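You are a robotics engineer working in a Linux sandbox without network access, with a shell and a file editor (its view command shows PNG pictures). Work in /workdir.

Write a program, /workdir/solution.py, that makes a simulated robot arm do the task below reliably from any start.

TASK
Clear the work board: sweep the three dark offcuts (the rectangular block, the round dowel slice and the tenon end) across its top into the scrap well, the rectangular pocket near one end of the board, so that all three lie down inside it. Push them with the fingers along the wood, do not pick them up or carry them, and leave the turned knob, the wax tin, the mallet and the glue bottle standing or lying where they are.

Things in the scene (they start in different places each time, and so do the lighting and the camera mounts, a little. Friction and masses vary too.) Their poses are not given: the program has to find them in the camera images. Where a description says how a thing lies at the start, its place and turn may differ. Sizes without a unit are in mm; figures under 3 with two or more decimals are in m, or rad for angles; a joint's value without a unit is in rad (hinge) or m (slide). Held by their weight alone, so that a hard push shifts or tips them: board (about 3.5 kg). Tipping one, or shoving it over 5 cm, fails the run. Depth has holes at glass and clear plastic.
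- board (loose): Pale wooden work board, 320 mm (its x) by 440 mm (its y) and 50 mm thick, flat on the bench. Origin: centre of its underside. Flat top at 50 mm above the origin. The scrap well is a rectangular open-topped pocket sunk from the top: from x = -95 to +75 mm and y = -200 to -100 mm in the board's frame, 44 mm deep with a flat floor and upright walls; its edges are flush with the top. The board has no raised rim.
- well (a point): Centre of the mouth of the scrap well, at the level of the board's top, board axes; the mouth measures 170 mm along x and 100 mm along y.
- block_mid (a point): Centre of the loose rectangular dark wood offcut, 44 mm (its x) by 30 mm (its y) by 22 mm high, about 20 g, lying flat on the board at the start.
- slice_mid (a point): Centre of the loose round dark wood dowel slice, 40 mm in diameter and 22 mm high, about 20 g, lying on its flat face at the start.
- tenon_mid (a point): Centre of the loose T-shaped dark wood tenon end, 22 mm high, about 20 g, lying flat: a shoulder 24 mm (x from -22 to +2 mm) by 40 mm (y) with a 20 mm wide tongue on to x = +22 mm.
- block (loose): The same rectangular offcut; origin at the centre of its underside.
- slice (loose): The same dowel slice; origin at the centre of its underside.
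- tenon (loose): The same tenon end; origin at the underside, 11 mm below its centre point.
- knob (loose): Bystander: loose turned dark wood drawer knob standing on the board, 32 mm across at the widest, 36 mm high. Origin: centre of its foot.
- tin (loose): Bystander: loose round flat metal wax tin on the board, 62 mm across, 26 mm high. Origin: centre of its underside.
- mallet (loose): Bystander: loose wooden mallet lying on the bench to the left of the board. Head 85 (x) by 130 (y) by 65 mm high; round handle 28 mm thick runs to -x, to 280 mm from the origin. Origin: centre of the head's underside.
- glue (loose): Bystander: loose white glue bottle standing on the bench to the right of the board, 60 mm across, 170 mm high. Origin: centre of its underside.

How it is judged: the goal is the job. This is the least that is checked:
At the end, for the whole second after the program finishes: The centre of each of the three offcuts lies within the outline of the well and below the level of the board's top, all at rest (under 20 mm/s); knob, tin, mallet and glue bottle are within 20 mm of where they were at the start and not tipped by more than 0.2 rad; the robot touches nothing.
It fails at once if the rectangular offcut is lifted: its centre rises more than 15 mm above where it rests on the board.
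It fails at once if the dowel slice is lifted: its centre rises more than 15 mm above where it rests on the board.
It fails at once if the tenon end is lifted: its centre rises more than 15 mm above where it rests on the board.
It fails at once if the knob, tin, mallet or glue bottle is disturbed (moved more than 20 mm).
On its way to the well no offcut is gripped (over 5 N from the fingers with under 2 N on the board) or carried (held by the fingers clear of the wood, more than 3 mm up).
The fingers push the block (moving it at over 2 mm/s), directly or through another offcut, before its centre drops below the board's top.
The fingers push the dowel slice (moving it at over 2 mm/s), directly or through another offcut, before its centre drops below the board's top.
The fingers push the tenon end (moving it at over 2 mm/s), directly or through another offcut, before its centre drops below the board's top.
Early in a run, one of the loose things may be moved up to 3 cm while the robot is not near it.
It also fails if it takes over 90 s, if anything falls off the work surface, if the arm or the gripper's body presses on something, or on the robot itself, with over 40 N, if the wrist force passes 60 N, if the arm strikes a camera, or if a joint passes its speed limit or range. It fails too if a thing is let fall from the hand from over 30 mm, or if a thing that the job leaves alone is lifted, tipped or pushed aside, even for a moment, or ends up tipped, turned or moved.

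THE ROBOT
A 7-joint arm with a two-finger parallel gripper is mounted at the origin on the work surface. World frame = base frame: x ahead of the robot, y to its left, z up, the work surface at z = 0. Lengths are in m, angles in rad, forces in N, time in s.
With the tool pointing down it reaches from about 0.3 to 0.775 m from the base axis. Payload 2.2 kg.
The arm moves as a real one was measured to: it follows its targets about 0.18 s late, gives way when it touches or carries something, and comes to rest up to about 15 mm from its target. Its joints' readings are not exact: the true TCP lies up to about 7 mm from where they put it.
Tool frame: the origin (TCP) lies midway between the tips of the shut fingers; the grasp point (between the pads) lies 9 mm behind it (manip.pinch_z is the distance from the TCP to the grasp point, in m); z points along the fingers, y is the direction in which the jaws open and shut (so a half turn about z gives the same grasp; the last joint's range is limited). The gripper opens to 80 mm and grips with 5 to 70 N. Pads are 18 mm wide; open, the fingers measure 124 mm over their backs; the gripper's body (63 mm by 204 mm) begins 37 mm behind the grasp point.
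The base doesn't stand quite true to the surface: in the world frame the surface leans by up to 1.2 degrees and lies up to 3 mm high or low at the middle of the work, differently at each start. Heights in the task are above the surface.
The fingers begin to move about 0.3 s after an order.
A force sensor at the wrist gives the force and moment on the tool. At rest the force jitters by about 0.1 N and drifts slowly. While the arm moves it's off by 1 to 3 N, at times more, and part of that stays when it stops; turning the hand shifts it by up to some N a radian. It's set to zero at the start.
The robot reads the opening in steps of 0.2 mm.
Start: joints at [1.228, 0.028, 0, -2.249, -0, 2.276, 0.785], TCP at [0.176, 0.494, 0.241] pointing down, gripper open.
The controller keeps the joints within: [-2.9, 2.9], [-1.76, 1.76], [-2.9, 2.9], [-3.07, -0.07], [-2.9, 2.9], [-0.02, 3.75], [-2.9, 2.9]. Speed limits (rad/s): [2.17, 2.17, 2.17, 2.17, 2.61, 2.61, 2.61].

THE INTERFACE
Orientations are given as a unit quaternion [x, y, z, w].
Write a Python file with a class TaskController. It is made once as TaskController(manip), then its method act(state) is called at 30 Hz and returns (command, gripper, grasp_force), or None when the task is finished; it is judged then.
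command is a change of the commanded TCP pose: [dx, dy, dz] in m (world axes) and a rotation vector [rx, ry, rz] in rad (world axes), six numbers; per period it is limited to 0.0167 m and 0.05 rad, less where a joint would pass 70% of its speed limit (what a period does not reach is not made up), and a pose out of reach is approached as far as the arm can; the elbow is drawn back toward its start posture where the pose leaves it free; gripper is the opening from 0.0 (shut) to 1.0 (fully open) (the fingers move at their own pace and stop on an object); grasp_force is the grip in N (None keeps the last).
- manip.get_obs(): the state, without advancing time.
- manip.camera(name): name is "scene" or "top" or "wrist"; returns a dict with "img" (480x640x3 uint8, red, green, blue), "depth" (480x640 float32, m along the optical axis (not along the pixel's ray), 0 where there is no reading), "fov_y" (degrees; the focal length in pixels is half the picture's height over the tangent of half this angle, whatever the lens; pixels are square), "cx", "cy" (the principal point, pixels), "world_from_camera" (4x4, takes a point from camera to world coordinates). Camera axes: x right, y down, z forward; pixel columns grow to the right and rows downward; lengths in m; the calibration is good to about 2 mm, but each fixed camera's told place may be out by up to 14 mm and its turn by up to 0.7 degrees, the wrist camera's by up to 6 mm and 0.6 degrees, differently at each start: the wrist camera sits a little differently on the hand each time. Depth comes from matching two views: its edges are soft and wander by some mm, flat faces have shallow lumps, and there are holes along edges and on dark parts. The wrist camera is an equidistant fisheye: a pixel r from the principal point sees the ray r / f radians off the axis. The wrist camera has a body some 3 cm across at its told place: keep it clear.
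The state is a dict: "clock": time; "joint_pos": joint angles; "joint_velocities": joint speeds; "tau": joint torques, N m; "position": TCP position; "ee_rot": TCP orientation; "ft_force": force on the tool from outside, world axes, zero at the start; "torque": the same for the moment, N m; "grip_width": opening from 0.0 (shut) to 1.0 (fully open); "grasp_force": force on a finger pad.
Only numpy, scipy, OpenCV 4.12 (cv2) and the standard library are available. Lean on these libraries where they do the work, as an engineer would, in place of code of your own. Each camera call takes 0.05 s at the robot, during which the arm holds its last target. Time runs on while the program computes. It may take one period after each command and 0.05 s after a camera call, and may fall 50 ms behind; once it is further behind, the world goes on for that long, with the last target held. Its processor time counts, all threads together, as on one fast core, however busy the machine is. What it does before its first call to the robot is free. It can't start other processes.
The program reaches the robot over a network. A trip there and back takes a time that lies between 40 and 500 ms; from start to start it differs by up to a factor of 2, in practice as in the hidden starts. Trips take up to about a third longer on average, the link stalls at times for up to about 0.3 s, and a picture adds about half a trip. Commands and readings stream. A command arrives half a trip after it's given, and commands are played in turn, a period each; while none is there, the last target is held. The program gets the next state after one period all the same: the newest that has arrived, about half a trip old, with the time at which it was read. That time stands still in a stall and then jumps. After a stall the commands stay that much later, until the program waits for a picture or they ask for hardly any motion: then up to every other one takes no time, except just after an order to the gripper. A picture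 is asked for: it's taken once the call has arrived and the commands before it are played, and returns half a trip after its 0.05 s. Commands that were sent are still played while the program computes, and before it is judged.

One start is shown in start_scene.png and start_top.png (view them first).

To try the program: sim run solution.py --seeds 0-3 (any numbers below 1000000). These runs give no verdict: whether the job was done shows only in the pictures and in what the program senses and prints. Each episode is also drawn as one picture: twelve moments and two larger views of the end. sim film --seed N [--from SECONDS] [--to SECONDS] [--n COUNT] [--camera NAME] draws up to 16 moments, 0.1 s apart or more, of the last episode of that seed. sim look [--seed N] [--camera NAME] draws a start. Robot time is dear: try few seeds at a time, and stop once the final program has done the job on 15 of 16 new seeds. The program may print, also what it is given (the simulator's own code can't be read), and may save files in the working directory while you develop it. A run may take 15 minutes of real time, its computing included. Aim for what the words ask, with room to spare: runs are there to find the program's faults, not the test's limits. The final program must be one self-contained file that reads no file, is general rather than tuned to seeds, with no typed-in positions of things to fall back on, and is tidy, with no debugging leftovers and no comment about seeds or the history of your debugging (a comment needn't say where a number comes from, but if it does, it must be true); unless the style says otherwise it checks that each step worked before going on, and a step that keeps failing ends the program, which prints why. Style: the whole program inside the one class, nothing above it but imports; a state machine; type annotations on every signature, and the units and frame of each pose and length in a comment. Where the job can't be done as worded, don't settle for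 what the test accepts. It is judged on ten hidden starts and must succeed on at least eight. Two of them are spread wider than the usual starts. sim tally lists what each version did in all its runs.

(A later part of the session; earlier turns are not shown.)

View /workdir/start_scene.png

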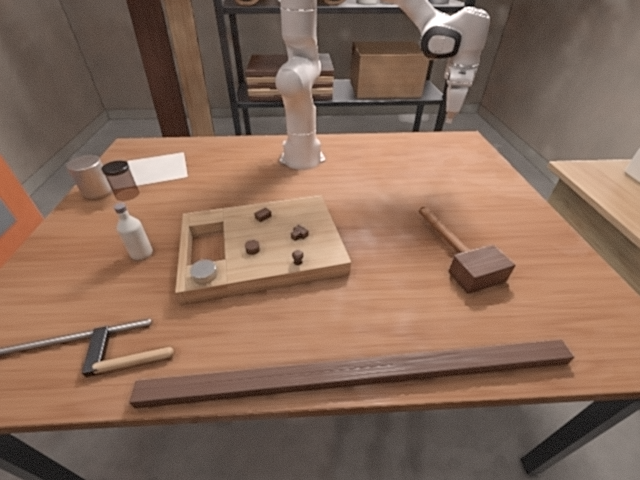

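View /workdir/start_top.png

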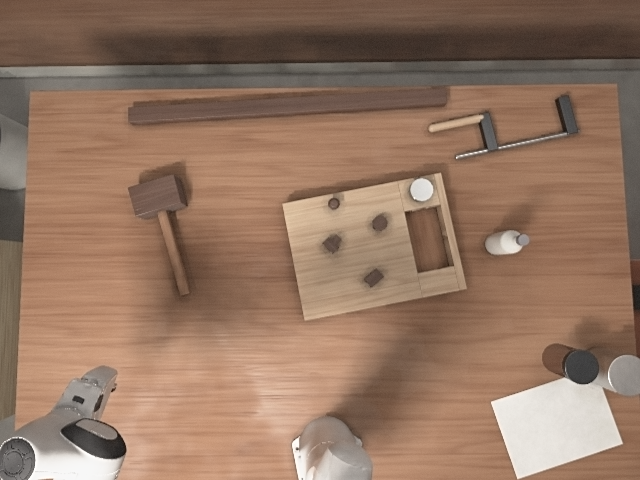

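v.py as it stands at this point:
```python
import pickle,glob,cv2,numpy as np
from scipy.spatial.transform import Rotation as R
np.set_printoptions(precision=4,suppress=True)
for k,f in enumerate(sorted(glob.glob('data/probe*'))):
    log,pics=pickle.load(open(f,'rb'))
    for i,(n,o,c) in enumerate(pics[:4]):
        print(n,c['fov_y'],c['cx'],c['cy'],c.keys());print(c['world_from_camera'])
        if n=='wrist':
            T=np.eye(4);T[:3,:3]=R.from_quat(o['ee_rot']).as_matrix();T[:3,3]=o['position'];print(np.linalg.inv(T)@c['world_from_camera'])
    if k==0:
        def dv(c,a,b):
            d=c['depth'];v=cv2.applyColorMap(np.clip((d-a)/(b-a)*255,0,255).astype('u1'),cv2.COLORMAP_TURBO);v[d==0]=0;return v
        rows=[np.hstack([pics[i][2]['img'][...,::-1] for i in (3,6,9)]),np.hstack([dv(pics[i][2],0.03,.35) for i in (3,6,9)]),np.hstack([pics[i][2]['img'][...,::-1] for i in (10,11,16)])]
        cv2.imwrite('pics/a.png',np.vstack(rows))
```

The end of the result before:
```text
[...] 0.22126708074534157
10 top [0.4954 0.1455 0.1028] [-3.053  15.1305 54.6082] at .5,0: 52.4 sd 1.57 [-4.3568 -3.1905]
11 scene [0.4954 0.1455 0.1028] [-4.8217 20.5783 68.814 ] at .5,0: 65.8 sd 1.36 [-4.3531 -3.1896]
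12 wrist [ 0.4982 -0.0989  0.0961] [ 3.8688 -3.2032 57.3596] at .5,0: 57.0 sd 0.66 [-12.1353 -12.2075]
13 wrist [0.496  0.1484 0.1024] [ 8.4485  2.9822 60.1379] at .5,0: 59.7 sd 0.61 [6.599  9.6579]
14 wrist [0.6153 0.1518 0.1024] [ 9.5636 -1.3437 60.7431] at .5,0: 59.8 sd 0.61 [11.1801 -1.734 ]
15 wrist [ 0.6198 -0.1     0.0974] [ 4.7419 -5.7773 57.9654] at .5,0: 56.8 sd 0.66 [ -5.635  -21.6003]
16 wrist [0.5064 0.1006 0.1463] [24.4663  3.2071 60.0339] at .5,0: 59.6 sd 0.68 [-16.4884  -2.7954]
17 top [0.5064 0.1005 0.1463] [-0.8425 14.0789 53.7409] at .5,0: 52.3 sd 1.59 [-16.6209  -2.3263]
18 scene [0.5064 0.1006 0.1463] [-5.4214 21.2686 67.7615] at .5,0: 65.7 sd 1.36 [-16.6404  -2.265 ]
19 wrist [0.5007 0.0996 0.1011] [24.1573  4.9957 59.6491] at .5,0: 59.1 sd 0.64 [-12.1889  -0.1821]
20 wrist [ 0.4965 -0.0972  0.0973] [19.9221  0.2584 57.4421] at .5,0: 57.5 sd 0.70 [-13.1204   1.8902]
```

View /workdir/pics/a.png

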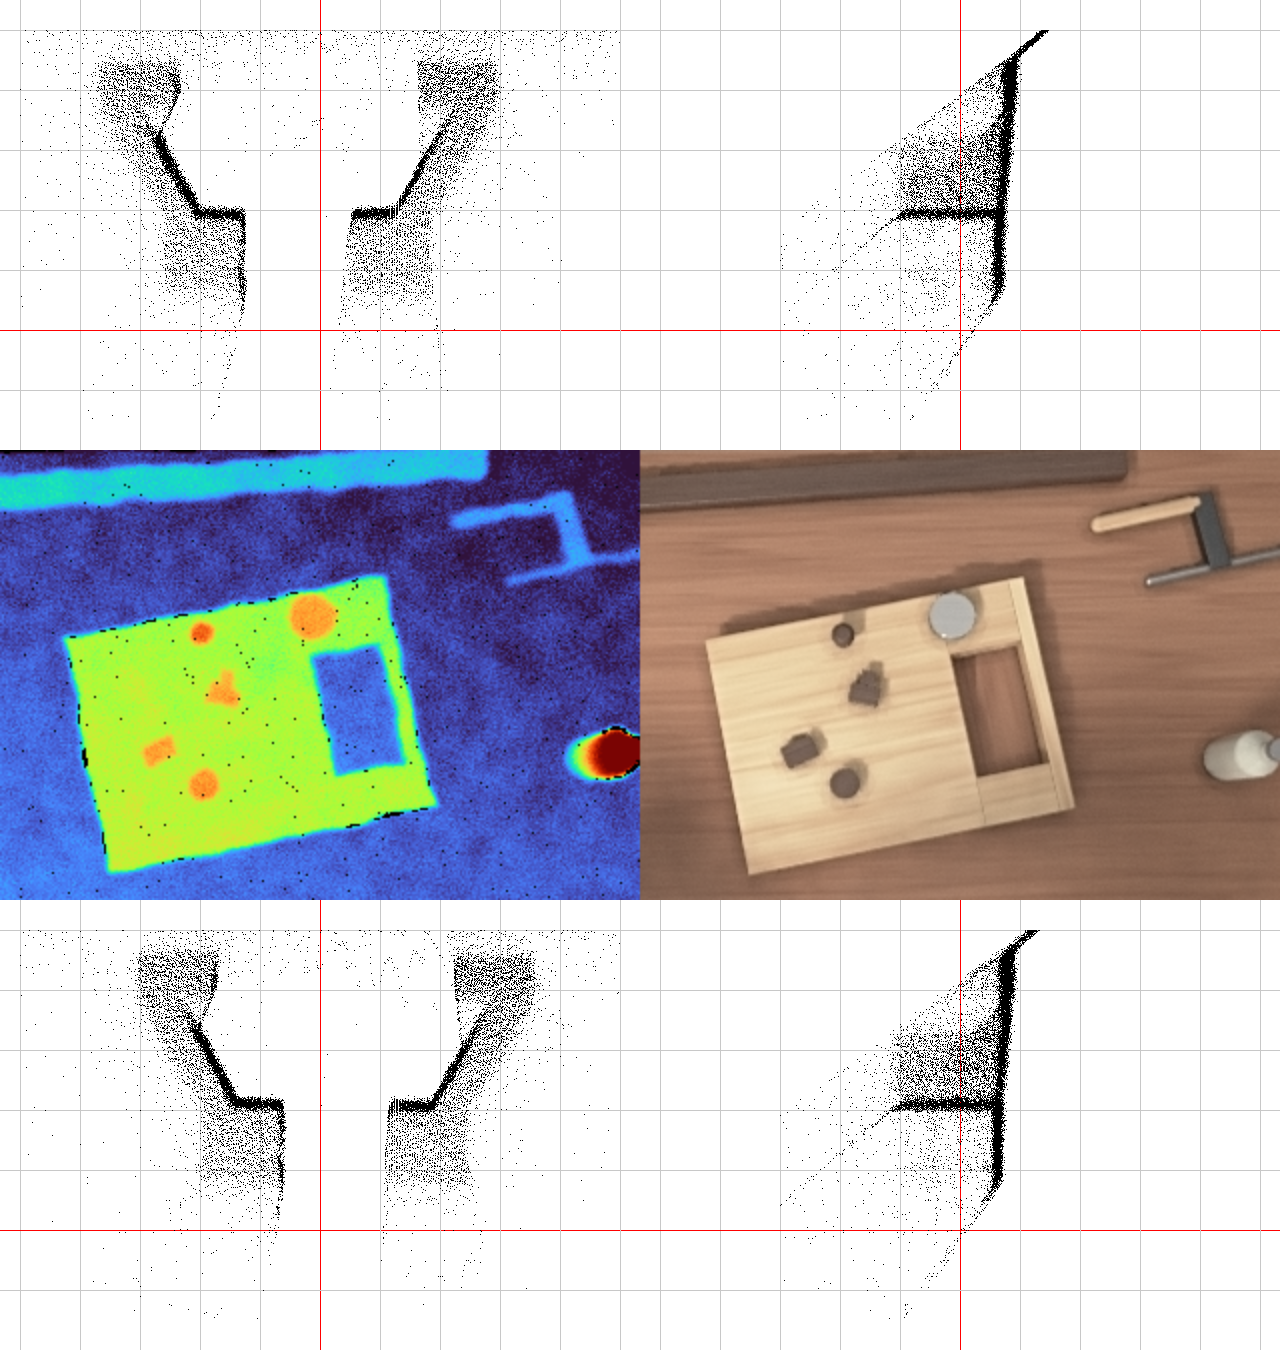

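```bash
cd /workdir; cat > solution.py <<'E'
from collections import deque
from typing import Any, Callable, Optional

import cv2
import numpy as np
from scipy.cluster.vq import kmeans2
from scipy.ndimage import gaussian_filter1d, uniform_filter1d
from scipy.spatial.transform import Rotation


class TaskController:
    """Sweeps three offcuts into the scrap well, using the slightly parted fingers as a fork.

    States: START -> SURVEY -> AIM -> PLACE -> PUSH -> SURVEY ... -> CONFIRM -> DONE, or FAILED.
    A state runs when the motion queued before it has been sent; it checks the outcome of that
    motion, queues the next one and names the next state.

    Lengths are in m, angles in rad, times in s, forces in N. Frames:
      world: the robot's base frame.
      tool:  origin at the TCP, z along the fingers, y along the jaws' travel.
      board: the board's axes, with the origin at the centre of its TOP face.
    A hand pose is [x, y, z, yaw]: the TCP in the world frame, fingers pointing down, and the
    bearing of the tool's x axis.
    """

    # The board and what is on it (m, board frame).
    BOARD_SIZE = np.array([0.320, 0.440])
    BOARD_THICKNESS = 0.050
    WELL_CENTRE = np.array([-0.010, -0.150])
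    WELL_HALF = np.array([0.085, 0.050])
    WELL_DEPTH = 0.044
    OFFCUTS = 3
    OFFCUT_AREA = 1.35e-3  # m^2, seen from above
    OFFCUT_VOLUME = 2.9e-5  # m^3
    OFFCUT_RADIUS = 0.028
    KNOB_RADIUS = 0.016
    TIN_RADIUS = 0.031

    # Height map (m, board frame).
    CELL = 0.002
    MAP_HALF = np.array([0.260, 0.320])

    # The fingers (m, tool frame).
    FULL_OPENING = 0.080
    FORK_GAP = 0.018  # narrower than any part of an offcut, so none fits between the pads
    FORK_HALF_WIDTH = 0.028  # along y, up to the height of the knob
    PAD_HALF_WIDTH = 0.009  # along x
    PAD_BACK_Z = -0.0185  # the ledge where a pad ends

    # TCP heights above the board's top, and the gap left behind an offcut on the way down (m).
    SURVEY_HEIGHT = 0.360
    AIM_HEIGHT = 0.090
    CLEAR_HEIGHT = 0.055
    PUSH_HEIGHT = 0.010
    STANDOFF = 0.011

    # Motion.
    PERIOD = 1 / 30  # s
    TRAVEL_SPEED = 0.33  # m/s
    PLACE_SPEED = 0.06  # m/s
    PUSH_SPEED = 0.075  # m/s
    TURN_SPEED = 1.0  # rad/s
    TRIM_GAIN = 0.9  # 1/s
    REACH = (0.31, 0.77)  # m from the base axis
    FORCE_LIMIT = 9.0  # N of change while placing or pushing

    # When to give up.
    MAX_SETBACKS = 5
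    LAST_PUSH_TIME = 78.0  # s

    def __init__(self, manip: Any) -> None:
        self.manip = manip
        self.states: dict[str, Callable[[], str]] = {
            "START": self.start, "SURVEY": self.survey, "AIM": self.aim, "PLACE": self.place,
            "PUSH": self.push, "CONFIRM": self.confirm,
        }
        self.state = "START"
        self.obs: dict[str, Any] = {}
        self.setbacks = 0

        self.goal = np.zeros(4)  # hand pose wanted now
        self.sent = np.zeros(4)  # hand pose commanded so far
        self.trim = np.zeros(3)  # m, world: offset that cancels the arm's tracking error
        self.queue: deque[np.ndarray] = deque()  # hand poses still to send, one a period
        self.trail: deque[np.ndarray] = deque(maxlen=36)  # recent wanted TCP positions (m, world)
        self.fine = False  # near the board: trim the position and watch the force
        self.rest_force = np.zeros(3)  # N, world

        self.camera_shift = np.zeros(3)  # m, wrist camera frame: true place minus told place
        self.board = np.eye(4)  # world from board
        self.heights = np.zeros((0, 0))  # m, board frame: height map of the last survey
        self.move: dict[str, Any] = {}  # the push in hand, see plan()
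        self.left_before: Optional[int] = None  # offcuts on top before the last push at the well

    # ------------------------------------------------------------------ state machine

    def act(self, state: dict[str, Any]) -> Optional[tuple[np.ndarray, float, float]]:
        self.obs = state
        if self.fine and np.linalg.norm(state["ft_force"] - self.rest_force) > self.FORCE_LIMIT:
            self.queue.clear()
            self.state = self.setback("the fingers met something firm")
        while not self.queue:
            if self.state not in self.states:
                return None
            self.state = self.states[self.state]()
        return self.next_command(), self.FORK_GAP / self.FULL_OPENING, 10.0

    def start(self) -> str:
        """Calibrate the wrist camera on the fingers and find the board from overhead."""
        tool_x = Rotation.from_quat(self.obs["ee_rot"]).as_matrix()[:, 0]
        self.goal = np.append(self.obs["position"], np.arctan2(tool_x[1], tool_x[0]))
        self.sent = self.goal.copy()
        for _ in range(self.MAX_SETBACKS):
            if self.calibrate_wrist_camera():
                break
        else:
            return self.fail("the wrist camera does not show the finger pads")
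        for name in ("top", "top", "scene"):
            if self.locate_board(self.look(name)[0], tolerance=0.04):
                return self.go_survey()
        return self.fail("the fixed cameras do not show the board")

    def survey(self) -> str:
        """See the whole board, check the last push and choose the next."""
        points, colours = self.look("wrist")
        if not self.locate_board(points, tolerance=0.015):
            return self.setback("the board is not wholly in view")
        self.heights, colour_map = self.height_map(points, colours)
        offcuts, bystanders = self.find_things(self.heights, colour_map)
        print(f"{self.obs['clock']:.1f} s: {len(offcuts)} offcut(s) on the board")
        if not offcuts:
            self.hold(0.6)
            return "CONFIRM"
        if len(offcuts) > self.OFFCUTS:
            return self.setback("more than three things look like offcuts")
        missed = self.left_before is not None and len(offcuts) >= self.left_before
        self.left_before = None
        if missed and not self.tolerate("the offcut did not drop into the well"):
            return "FAILED"
        if self.obs["clock"] > self.LAST_PUSH_TIME:
            return self.fail("there is no time for another push")
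        move = self.plan(offcuts, bystanders)
        if move is None:
            return self.setback("no push keeps clear of the things to be left alone")
        self.move = move
        self.travel([self.hand_pose(move["from"], self.AIM_HEIGHT)], self.TRAVEL_SPEED)
        self.hold(0.4)
        return "AIM"

    def aim(self) -> str:
        """Measure the offcut and the board's height from close by, then go down behind it."""
        points, colours = self.look("wrist")
        if not self.level_board(points):
            return self.setback("the board is not where it was")
        offcuts, bystanders = self.find_things(*self.height_map(points, colours))
        shifts = [np.linalg.norm(cells.mean(0) - self.move["from"]) for cells in offcuts]
        if not shifts or min(shifts) > 0.012:
            return self.setback("the offcut is not where it was")
        cells = offcuts.pop(int(np.argmin(shifts)))
        centre = self.move["from"] = cells.mean(0)
        direction = self.unit(self.move["to"] - centre)
        back = self.back_off(cells, direction[None])
        self.move["behind"] = behind = centre - back[0] * direction
        if (self.clearance(bystanders, centre, self.move["to"][None], back)[0] < 0.003
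                or self.landing_clearance(offcuts, behind[None], direction[None])[0] < 0.0):
            return self.setback("something is in the fingers' way")
        self.travel([self.hand_pose(behind, self.CLEAR_HEIGHT)], 0.12)
        self.hold(0.2)
        self.travel([self.hand_pose(behind, self.PUSH_HEIGHT + 0.002)], self.PLACE_SPEED)
        self.hold(0.5)
        self.rest_force = np.array(self.manip.get_obs()["ft_force"])
        self.trail.clear()
        self.fine = True
        self.move["waited"] = 0.0
        return "PLACE"

    def place(self) -> str:
        """Wait until the fingers really stand behind the offcut, then push."""
        error = self.obs["position"] - self.goal[:3]  # m, world
        jaw_axis = np.array([-np.sin(self.goal[3]), np.cos(self.goal[3]), 0.0])
        waited = self.move["waited"]
        if max(abs(error @ jaw_axis), abs(error[2])) > 0.0025 + 0.0015 * waited:
            if waited > 3.0:
                return self.setback("the fingers did not reach their place")
            self.move["waited"] += 0.1
            self.hold(0.1)
            return "PLACE"
        end = self.move["to"]
        if not self.move["into_well"]:
            end = end - self.OFFCUT_RADIUS * self.unit(end - self.move["from"])
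        self.travel([self.hand_pose(end, self.PUSH_HEIGHT)], self.PUSH_SPEED)
        self.hold(0.2)
        return "PUSH"

    def push(self) -> str:
        """The stroke is over: draw back from the offcut and rise to see what it did."""
        if self.move["into_well"]:
            self.left_before = self.move["offcuts"]
        else:
            direction = self.board[:3, :2] @ self.unit(self.move["to"] - self.move["from"])
            self.travel([self.goal - np.append(0.015 * direction, 0.0)], self.PLACE_SPEED)
            self.hold(0.2)
        return self.go_survey()

    def confirm(self) -> str:
        """The top is clear: check that the well holds the offcuts and that they lie still."""
        before = self.heights
        self.heights, _ = self.height_map(*self.look("wrist"))
        well = self.in_well(self.cell_centres(), margin=0.005)
        filled = np.nan_to_num(self.heights[well] + self.WELL_DEPTH)  # m above the well's floor
        volume = filled[filled > 0.008].sum() * self.CELL ** 2  # m^3
        if volume < 0.72 * self.OFFCUTS * self.OFFCUT_VOLUME:
            return self.setback("the well holds less than three offcuts")
        changed = np.abs(np.nan_to_num(self.heights - before)) > 0.012
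        if np.count_nonzero(changed & well) * self.CELL ** 2 > 0.15 * self.OFFCUT_AREA:
            if not self.tolerate("something still moves in the well"):
                return "FAILED"
            self.hold(0.6)
            return "CONFIRM"
        print(f"{self.obs['clock']:.1f} s: done, the offcuts are in the well")
        return "DONE"

    def go_survey(self) -> str:
        """Rise clear and go to where the wrist camera's wide side spans the board's length."""
        self.fine = False
        yaw = (np.arctan2(self.board[1, 0], self.board[0, 0]) + np.pi / 2) % np.pi - np.pi / 2
        lead = 0.025 * np.array([np.cos(yaw), np.sin(yaw)])  # m, world: centres the view
        height = self.SURVEY_HEIGHT + 0.015 * self.setbacks
        top = self.board[:3, 3]  # m, world
        clear = self.goal.copy()
        clear[2] = max(clear[2], top[2] + self.AIM_HEIGHT)
        self.travel([clear, np.array([*(top[:2] + lead), top[2] + height, yaw])], self.TRAVEL_SPEED)
        self.hold(0.4)
        return "SURVEY"

    def setback(self, reason: str) -> str:
        """A step went wrong: withdraw, and start over from a survey unless it keeps happening."""
        self.go_survey()
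        return "SURVEY" if self.tolerate(reason) else "FAILED"

    def tolerate(self, reason: str) -> bool:
        """Count a failed step and tell whether to go on."""
        self.setbacks += 1
        if self.setbacks > self.MAX_SETBACKS or self.obs["clock"] > self.LAST_PUSH_TIME + 5.0:
            self.fail(reason)
            return False
        print(f"{self.obs['clock']:.1f} s: trying again, {reason}")
        return True

    def fail(self, reason: str) -> str:
        print(f"{self.obs['clock']:.1f} s: giving up, {reason}")
        return "FAILED"

    # ------------------------------------------------------------------ motion

    def hand_pose(self, spot: np.ndarray, height: float) -> np.ndarray:
        """Hand pose with the TCP at spot, height (m, board frame), square to the push in hand."""
        direction = self.board[:2, :2] @ (self.move["to"] - self.move["from"])  # world
        # The camera trails the fingers where the last joint's range allows it.
        yaw = np.arctan2(-direction[1], -direction[0])
        if yaw < -1.0:
            yaw += np.pi
        return np.append((self.board @ [*spot, height, 1.0])[:3], yaw)

    def travel(self, waypoints: list[np.ndarray], speed: float) -> None:
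        """Queue straight moves through hand poses at speed (m/s), eased at ends and corners."""
        ease = 9  # periods
        path = [self.queue[-1] if self.queue else self.goal] * (ease // 2 + 1)
        for pose in waypoints:
            step = pose - path[-1]
            duration = max(np.linalg.norm(step[:3]) / speed, abs(step[3]) / self.TURN_SPEED)
            path.extend(np.linspace(path[-1], pose, int(duration / self.PERIOD) + 2)[1:])
        path.extend([path[-1]] * (ease // 2))
        self.queue.extend(uniform_filter1d(np.array(path), ease, axis=0, mode="nearest"))

    def hold(self, duration: float) -> None:
        """Queue a pause (s)."""
        pose = self.queue[-1] if self.queue else self.goal
        self.queue.extend([pose] * round(duration / self.PERIOD))

    def next_command(self) -> np.ndarray:
        """The step to the next queued pose: translation (m) and rotation vector (rad), world."""
        self.goal = self.queue.popleft()
        self.trail.append(self.goal[:3])
        if self.fine:
            # Readings lag by an unknown time, so they are held against the nearest recent goal.
            errors = np.array(self.trail) - self.obs["position"]
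            error = errors[np.argmin(np.linalg.norm(errors, axis=1))]
            self.trim = np.clip(self.trim + self.TRIM_GAIN * self.PERIOD * error, -0.015, 0.015)
        else:
            self.trim *= 0.95
        step = self.goal + np.append(self.trim, 0.0) - self.sent
        self.sent = self.sent + step
        return np.array([*step[:3], 0.0, 0.0, step[3]])

    # ------------------------------------------------------------------ perception

    @staticmethod
    def back_project(shot: dict[str, Any], fisheye: bool) -> np.ndarray:
        """The point each pixel sees (m, camera frame)."""
        rows, cols = shot["depth"].shape
        focal = rows / 2 / np.tan(np.radians(shot["fov_y"]) / 2)  # pixels
        x, y = np.meshgrid((np.arange(cols, dtype=np.float32) - shot["cx"]) / focal,
                           (np.arange(rows, dtype=np.float32) - shot["cy"]) / focal)
        if fisheye:
            angle = np.maximum(np.hypot(x, y), 1e-6)
            stretch = np.tan(angle) / angle
            x, y = x * stretch, y * stretch
        return np.dstack([x, y, np.ones_like(x)]) * shot["depth"][..., None]

    def look(self, name: str) -> tuple[np.ndarray, np.ndarray]:
        """Points (m, world) and their colours from one camera, leaving out the hand."""
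        shot = self.manip.camera(name)
        points = self.back_project(shot, fisheye=name == "wrist")
        valid = shot["depth"] > 0
        if name == "wrist":
            hand = (valid & (shot["depth"] < 0.125)).astype(np.uint8)
            valid &= cv2.dilate(hand, np.ones((13, 13), np.uint8)) == 0
            points += self.camera_shift
        pose = shot["world_from_camera"]
        return points[valid] @ pose[:3, :3].T + pose[:3, 3], shot["img"][valid]

    def calibrate_wrist_camera(self) -> bool:
        """Correct the camera's told place by where it sees the faces of the open finger pads."""
        shot = self.manip.camera("wrist")
        pose = shot["world_from_camera"]
        tool_axes = Rotation.from_quat(self.obs["ee_rot"]).as_matrix()
        points = self.back_project(shot, fisheye=True)[shot["depth"] > 0]
        points = (points @ pose[:3, :3].T + pose[:3, 3] - self.obs["position"]) @ tool_axes  # tool
        half_gap = self.obs["grip_width"] * self.FULL_OPENING / 2
        faces = []
        for side in (-1.0, 1.0):
            offsets = points - [0.0, side * (half_gap + 0.004), -0.014]
            pad = points[np.all(np.abs(offsets) < [0.020, 0.016, 0.014], axis=1)]
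            if len(pad) < 300:
                return False
            faces.append([self.densest(values) for values in pad.T])
        error = np.mean(faces, axis=0) - [self.PAD_HALF_WIDTH, 0.0, self.PAD_BACK_Z]  # m, tool
        self.camera_shift = -pose[:3, :3].T @ tool_axes @ error
        return bool(np.linalg.norm(error) < 0.012)

    @staticmethod
    def densest(values: np.ndarray) -> float:
        """The most frequent of some lengths (m): where a flat face lies along an axis."""
        counts, edges = np.histogram(values, np.arange(values.min(), values.max() + 4e-4, 2e-4))
        return float(edges[np.argmax(gaussian_filter1d(counts.astype(float), 3.0))] + 1e-4)

    @staticmethod
    def fit_plane(points: np.ndarray, band: float) -> Optional[np.ndarray]:
        """[a, b, c] of the plane z = a x + b y + c that most points (m) lie within band (m) of."""
        if len(points) < 1000:
            return None
        points = points[::len(points) // 10000 + 1]
        design = np.column_stack([points[:, :2], np.ones(len(points))])
        near = np.abs(points[:, 2] - np.median(points[:, 2])) < 4 * band
        for width in (3 * band, 2 * band, band, band):
            plane = np.linalg.lstsq(design[near], points[near, 2], rcond=None)[0]
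            near = np.abs(points[:, 2] - design @ plane) < width
        return plane

    def locate_board(self, points: np.ndarray, tolerance: float) -> bool:
        """Set the board's pose from points (m, world), if its size is within tolerance (m)."""
        points = points[(np.abs(points[:, 0] - 0.55) < 0.45) & (np.abs(points[:, 1]) < 0.55)]
        bench = self.fit_plane(points[np.abs(points[:, 2]) < 0.035], band=0.005)
        if bench is None:
            return False
        above_bench = points[:, 2] - points[:, :2] @ bench[:2] - bench[2]
        top = points[np.abs(above_bench - self.BOARD_THICKNESS) < 0.010]
        if len(top) < 1000:
            return False

        # The board is the largest patch at its height.
        cell = 0.004  # m
        index = ((top[:, :2] - top[:, :2].min(0)) / cell).astype(int)
        mask = np.zeros(index.max(0) + 1, np.uint8)
        mask[tuple(index.T)] = 1
        mask = cv2.morphologyEx(mask, cv2.MORPH_OPEN, np.ones((3, 3), np.uint8))
        count, labels, stats, _ = cv2.connectedComponentsWithStats(mask)
        if count < 2:
            return False
        top = top[labels[tuple(index.T)] == 1 + np.argmax(stats[1:, cv2.CC_STAT_AREA])]
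        plane = self.fit_plane(top, band=0.003)
        if plane is None:
            return False
        centre, size, degrees = cv2.minAreaRect(top[:, :2].astype(np.float32))
        yaw = np.radians(degrees) + (np.pi / 2 if size[0] > size[1] else 0.0)
        if np.abs(np.sort(size) - self.BOARD_SIZE).max() > tolerance:
            return False

        # Of the two ways round, the right one has no top face where the well is.
        normal = self.unit(np.array([-plane[0], -plane[1], 1.0]))
        x_axis = self.unit(np.cross([-np.sin(yaw), np.cos(yaw), 0.0], normal))
        axes = np.column_stack([x_axis, np.cross(normal, x_axis), normal])
        origin = np.array([*centre, plane @ [*centre, 1.0]])
        spots = ((top - origin) @ axes)[:, :2]
        if self.in_well(spots, 0.0).sum() > self.in_well(-spots, 0.0).sum():
            axes[:, :2] *= -1
        self.board[:3, :3], self.board[:3, 3] = axes, origin
        return True

    def level_board(self, points: np.ndarray) -> bool:
        """Set the board's height from the points (m, world) of its top around the offcut."""
        local = (points - self.board[:3, 3]) @ self.board[:3, :3]
        near = np.linalg.norm(local[:, :2] - self.move["from"], axis=1) < 0.07
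        levels = local[near & (np.abs(local[:, 2]) < 0.010), 2]
        if len(levels) < 2000:
            return False
        self.board[2, 3] += np.median(levels)
        return True

    def height_map(self, points: np.ndarray, colours: np.ndarray) -> tuple[np.ndarray, np.ndarray]:
        """Per cell, the height (m, board frame; NaN if unseen) and colour of its highest point."""
        local = (points - self.board[:3, 3]) @ self.board[:3, :3]
        inside = np.flatnonzero(np.all(np.abs(local[:, :2]) < self.MAP_HALF - 1e-6, axis=1))
        inside = inside[np.argsort(local[inside, 2])]
        index = tuple(((local[inside, :2] + self.MAP_HALF) / self.CELL).astype(int).T)
        heights = np.full(self.cell_centres().shape[:2], np.nan)
        colour_map = np.zeros((*heights.shape, 3))
        heights[index], colour_map[index] = local[inside, 2], colours[inside]
        return heights, colour_map

    def cell_centres(self) -> np.ndarray:
        """x, y (m, board frame) of every cell of the height map."""
        shape = np.round(2 * self.MAP_HALF / self.CELL).astype(int)
        return (np.moveaxis(np.indices(shape), 0, -1) + 0.5) * self.CELL - self.MAP_HALF

    def in_well(self, spots: np.ndarray, margin: float) -> np.ndarray:
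        """Which spots (m, board frame) lie at least margin (m) inside the well's outline."""
        return np.all(np.abs(spots - self.WELL_CENTRE) < self.WELL_HALF - margin, axis=-1)

    def find_things(self, heights: np.ndarray,
                    colour_map: np.ndarray) -> tuple[list[np.ndarray], np.ndarray]:
        """The cells (m, board frame) of each offcut on the top, and of all else that stands up."""
        spots = self.cell_centres()
        raised = self.tidy(heights > 0.012)
        over_well = self.in_well(spots, margin=-0.010)
        candidates = raised & np.all(np.abs(spots) < self.BOARD_SIZE / 2 + 0.020, axis=-1)

        # Only the knob is taller than 30 mm.
        tall = self.tidy(heights > 0.030) & candidates & ~over_well
        count, labels = cv2.connectedComponents(tall.astype(np.uint8))
        for label in range(1, count):
            knob = spots[labels == label].mean(0)
            candidates &= np.linalg.norm(spots - knob, axis=-1) > self.KNOB_RADIUS + 0.005

        offcuts = []
        count, labels = cv2.connectedComponents(self.tidy(candidates).astype(np.uint8))
        for label in range(1, count):
            blob = labels == label
            cells = spots[blob]
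            share = len(cells) * self.CELL ** 2 / self.OFFCUT_AREA
            if over_well[blob].mean() > 0.5:
                raised[blob] = False
                if share > 0.2:
                    offcuts.append(cells)
                continue
            red, _, blue = np.median(colour_map[blob & (heights > 0.012)], axis=0)
            radius = cv2.minEnclosingCircle(cells.astype(np.float32))[1]
            is_tin = blue > 0.9 * red or (share > 1.7 and radius < self.TIN_RADIUS + 0.005)
            if is_tin or share < 0.5:
                continue
            raised[blob] = False
            pieces = max(1, int(share + 0.35))
            seeds = cells[np.linspace(0, len(cells) - 1, pieces).astype(int)]
            owner = kmeans2(cells, seeds, minit="matrix")[1]
            offcuts.extend(cells[owner == piece] for piece in range(pieces))
        return offcuts, spots[self.tidy(raised)]

    @staticmethod
    def tidy(mask: np.ndarray) -> np.ndarray:
        """The mask without specks and pinholes."""
        kernel = np.ones((3, 3), np.uint8)
        closed = cv2.morphologyEx(mask.astype(np.uint8), cv2.MORPH_CLOSE, kernel)
        return cv2.morphologyEx(closed, cv2.MORPH_OPEN, kernel) > 0

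    # ------------------------------------------------------------------ planning

    def plan(self, offcuts: list[np.ndarray], bystanders: np.ndarray) -> Optional[dict[str, Any]]:
        """The best straight push, "from" and "to" (m, board frame): into the well if one is
        clear, else to a spot from which one is."""
        drops, drop_costs = self.drop_spots()
        bearings = np.radians(np.arange(-180, 1, 15))
        headings = np.column_stack([np.cos(bearings), np.sin(bearings)])
        best, best_cost = None, np.inf
        for number, cells in enumerate(offcuts):
            centre = cells.mean(0)
            others = offcuts[:number] + offcuts[number + 1:]
            # Offcuts near the well go first: they stand in the way of the rest.
            order_cost = 4.0 * np.linalg.norm(centre - self.WELL_CENTRE)
            costs = self.push_costs(cells, drops, others, bystanders) + drop_costs + order_cost
            if costs.min() < best_cost:
                best_cost = costs.min()
                best = {"from": centre, "to": drops[np.argmin(costs)], "into_well": True}
            detour_cost = 4.0 + order_cost
            if best_cost < detour_cost:
                continue
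            stops = np.vstack([centre + length * headings for length in (0.05, 0.09, 0.13)])
            stops = stops[np.all(np.abs(stops) < self.BOARD_SIZE / 2 - 0.04, axis=1)
                          & (stops[:, 1] > self.WELL_CENTRE[1] + self.WELL_HALF[1] + 0.035)]
            for stop, cost in zip(stops, self.push_costs(cells, stops, others, bystanders)):
                if detour_cost + cost >= best_cost:
                    continue
                onward = self.push_costs(cells + stop - centre, drops, [], bystanders) + drop_costs
                if detour_cost + cost + onward.min() < best_cost:
                    best_cost = detour_cost + cost + onward.min()
                    best = {"from": centre, "to": stop, "into_well": False}
        if best is not None:
            best["offcuts"] = len(offcuts)
        return best

    def drop_spots(self) -> tuple[np.ndarray, np.ndarray]:
        """Where in the well a push may end (m, board frame), and the cost of each spot."""
        across = np.linspace(-0.052, 0.052, 9)  # m from the well's centre
        drops = self.WELL_CENTRE + np.column_stack([across, np.full_like(across, 0.020)])
        spots = self.cell_centres()
        well = self.in_well(spots, margin=0.005)
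        taken = self.heights[well] > 0.010 - self.WELL_DEPTH
        crowding = [taken[np.linalg.norm(spots[well] - drop, axis=1) < 0.030].mean()
                    for drop in drops]
        # The two ends and the middle leave room for all three side by side.
        off_slot = np.minimum(np.abs(across), 0.052 - np.abs(across))
        return drops, 10.0 * np.array(crowding) + 25.0 * off_slot

    def push_costs(self, cells: np.ndarray, ends: np.ndarray, others: list[np.ndarray],
                   bystanders: np.ndarray) -> np.ndarray:
        """Cost of pushing an offcut straight to each end (all m, board frame); inf if unsafe."""
        centre = cells.mean(0)
        directions = self.unit(ends - centre)
        back = self.back_off(cells, directions)
        behind = centre - back[:, None] * directions
        reach = np.linalg.norm(behind @ self.board[:2, :2].T + self.board[:2, 3], axis=1)
        room = self.clearance(bystanders, centre, ends, back)
        room_offcuts = self.clearance(np.vstack([np.zeros((0, 2)), *others]), centre, ends, back)
        costs = (8.0 * np.clip(1 - room / 0.035, 0, 1) ** 2
                 + 6.0 * np.clip(1 - room_offcuts / 0.015, 0, 1) ** 2
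                 + 1.5 * directions[:, 0] ** 2)
        safe = ((room > 0.007) & (self.landing_clearance(others, behind, directions) > 0.003)
                & (reach > self.REACH[0]) & (reach < self.REACH[1])
                & (np.linalg.norm(ends - centre, axis=1) > 0.015))
        return np.where(safe, costs, np.inf)

    def back_off(self, cells: np.ndarray, directions: np.ndarray) -> np.ndarray:
        """How far (m) behind an offcut's centre the TCP comes down, for each push direction."""
        rear = -((cells - cells.mean(0)) @ directions.T).min(axis=0)
        return rear + self.STANDOFF + self.PAD_HALF_WIDTH

    def clearance(self, obstacles: np.ndarray, centre: np.ndarray, ends: np.ndarray,
                  back: np.ndarray) -> np.ndarray:
        """Least gap between obstacles and the lane that fork and offcut sweep, for pushes from
        centre to each end with the TCP starting back behind the centre (all m, board frame)."""
        directions = self.unit(ends - centre)
        lengths = np.linalg.norm(ends - centre, axis=1) + self.PAD_HALF_WIDTH
        along = (obstacles - centre) @ directions.T
        across = np.abs((obstacles - centre) @ (directions[:, ::-1] * [-1, 1]).T)
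        lane = np.hypot(np.maximum(np.maximum(-back - self.PAD_HALF_WIDTH - along, along - lengths), 0),
                        np.maximum(across - self.FORK_HALF_WIDTH, 0))
        return lane.min(axis=0, initial=1.0)

    def landing_clearance(self, offcuts: list[np.ndarray], spots: np.ndarray,
                          directions: np.ndarray) -> np.ndarray:
        """Least gap between offcuts and the fork set down at each spot (all m, board frame)."""
        offsets = np.vstack([np.zeros((0, 2)), *offcuts])[:, None] - spots
        along = np.abs(np.sum(offsets * directions, axis=-1))
        across = np.abs(np.sum(offsets * directions[:, ::-1] * [-1, 1], axis=-1))
        gaps = np.maximum(along - self.PAD_HALF_WIDTH, across - self.FORK_HALF_WIDTH)
        return gaps.min(axis=0, initial=1.0)

    @staticmethod
    def unit(vectors: np.ndarray) -> np.ndarray:
        """The vectors (along the last axis) scaled to length one."""
        return vectors / np.maximum(np.linalg.norm(vectors, axis=-1, keepdims=True), 1e-9)
E
cat > off.py <<'E'
import pickle,glob,numpy as np,time
from solution import TaskController as T
from scipy.spatial.transform import Rotation as R
np.set_printoptions(precision=4,suppress=True,linewidth=200)
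class M:
    def camera(s,n): return s.c
for f in sorted(glob.glob('data/probe*')):
    log,pics=pickle.load(open(f,'rb'));m=M();t=T(m)
    for i in (3,9,2):
        t.obs=pics[i][1];m.c=pics[i][2];print(t.calibrate_wrist_camera(),-R.from_quat(t.obs['ee_rot']).as_matrix().T@m.c['world_from_camera'][:3,:3]@t.camera_shift)
    for i in (1,0):
        m.c=pics[i][2];t0=time.time();print(t.locate_board(t.look(pics[i][0])[0],.04),t.board[:3].ravel(),time.time()-t0)
    m.c=pics[3][2];P,C=t.look('wrist');t.board[2,3]+=.013 if t.board[2,3]<.05 else .008
    t0=time.time();t.heights,cm=t.height_map(P,C);o,b=t.find_things(t.heights,cm);print([(c.mean(0),len(c)*4) for c in o],len(b),time.time()-t0);print(t.plan(o,b),time.time()-t0)
E
python3 off.py
```

```text
True [-0.0024 -0.0039 -0.0009]
True [-0.0025  0.0013 -0.0008]
True [-0.0024 -0.004  -0.0009]
True [ 0.9833 -0.1812  0.0187  0.6103  0.1813  0.9834 -0.0034 -0.001  -0.0178  0.0067  0.9998  0.0396] 0.047601938247680664
True [ 0.9839 -0.1777  0.019   0.5758  0.1779  0.984  -0.0094  0.016  -0.017   0.0126  0.9998  0.0419] 0.05125594139099121
[(array([-0.0591,  0.045 ]), 1460), (array([-0.0057,  0.0962]), 1464), (array([ 0.0591, -0.0072]), 1800), (array([ 0.1262, -0.1226]), 968), (array([ 0.1398, -0.161 ]), 1560)] 643 0.06361246109008789
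{'from': array([-0.0591,  0.045 ]), 'to': array([-0.062, -0.13 ]), 'into_well': True, 'offcuts': 5} 0.07850432395935059
True [-0.0026  0.0075 -0.0024]
True [-0.0028  0.0076 -0.0023]
True [-0.0029  0.0024 -0.0024]
False [1. 0. 0. 0. 0. 1. 0. 0. 0. 0. 1. 0.] 0.05174756050109863
True [ 0.9788  0.2049  0.0025  0.5426 -0.2048  0.9787 -0.0138 -0.0095 -0.0053  0.013   0.9999  0.052 ] 0.05256772041320801
[(array([-0.1039,  0.1418]), 1268), (array([-0.0357,  0.0317]), 1532), (array([ 0.0583, -0.0008]), 1748)] 973 0.05652213096618652
{'from': array([-0.0357,  0.0317]), 'to': array([ 0.003, -0.13 ]), 'into_well': True, 'offcuts': 3} 0.07135629653930664
```

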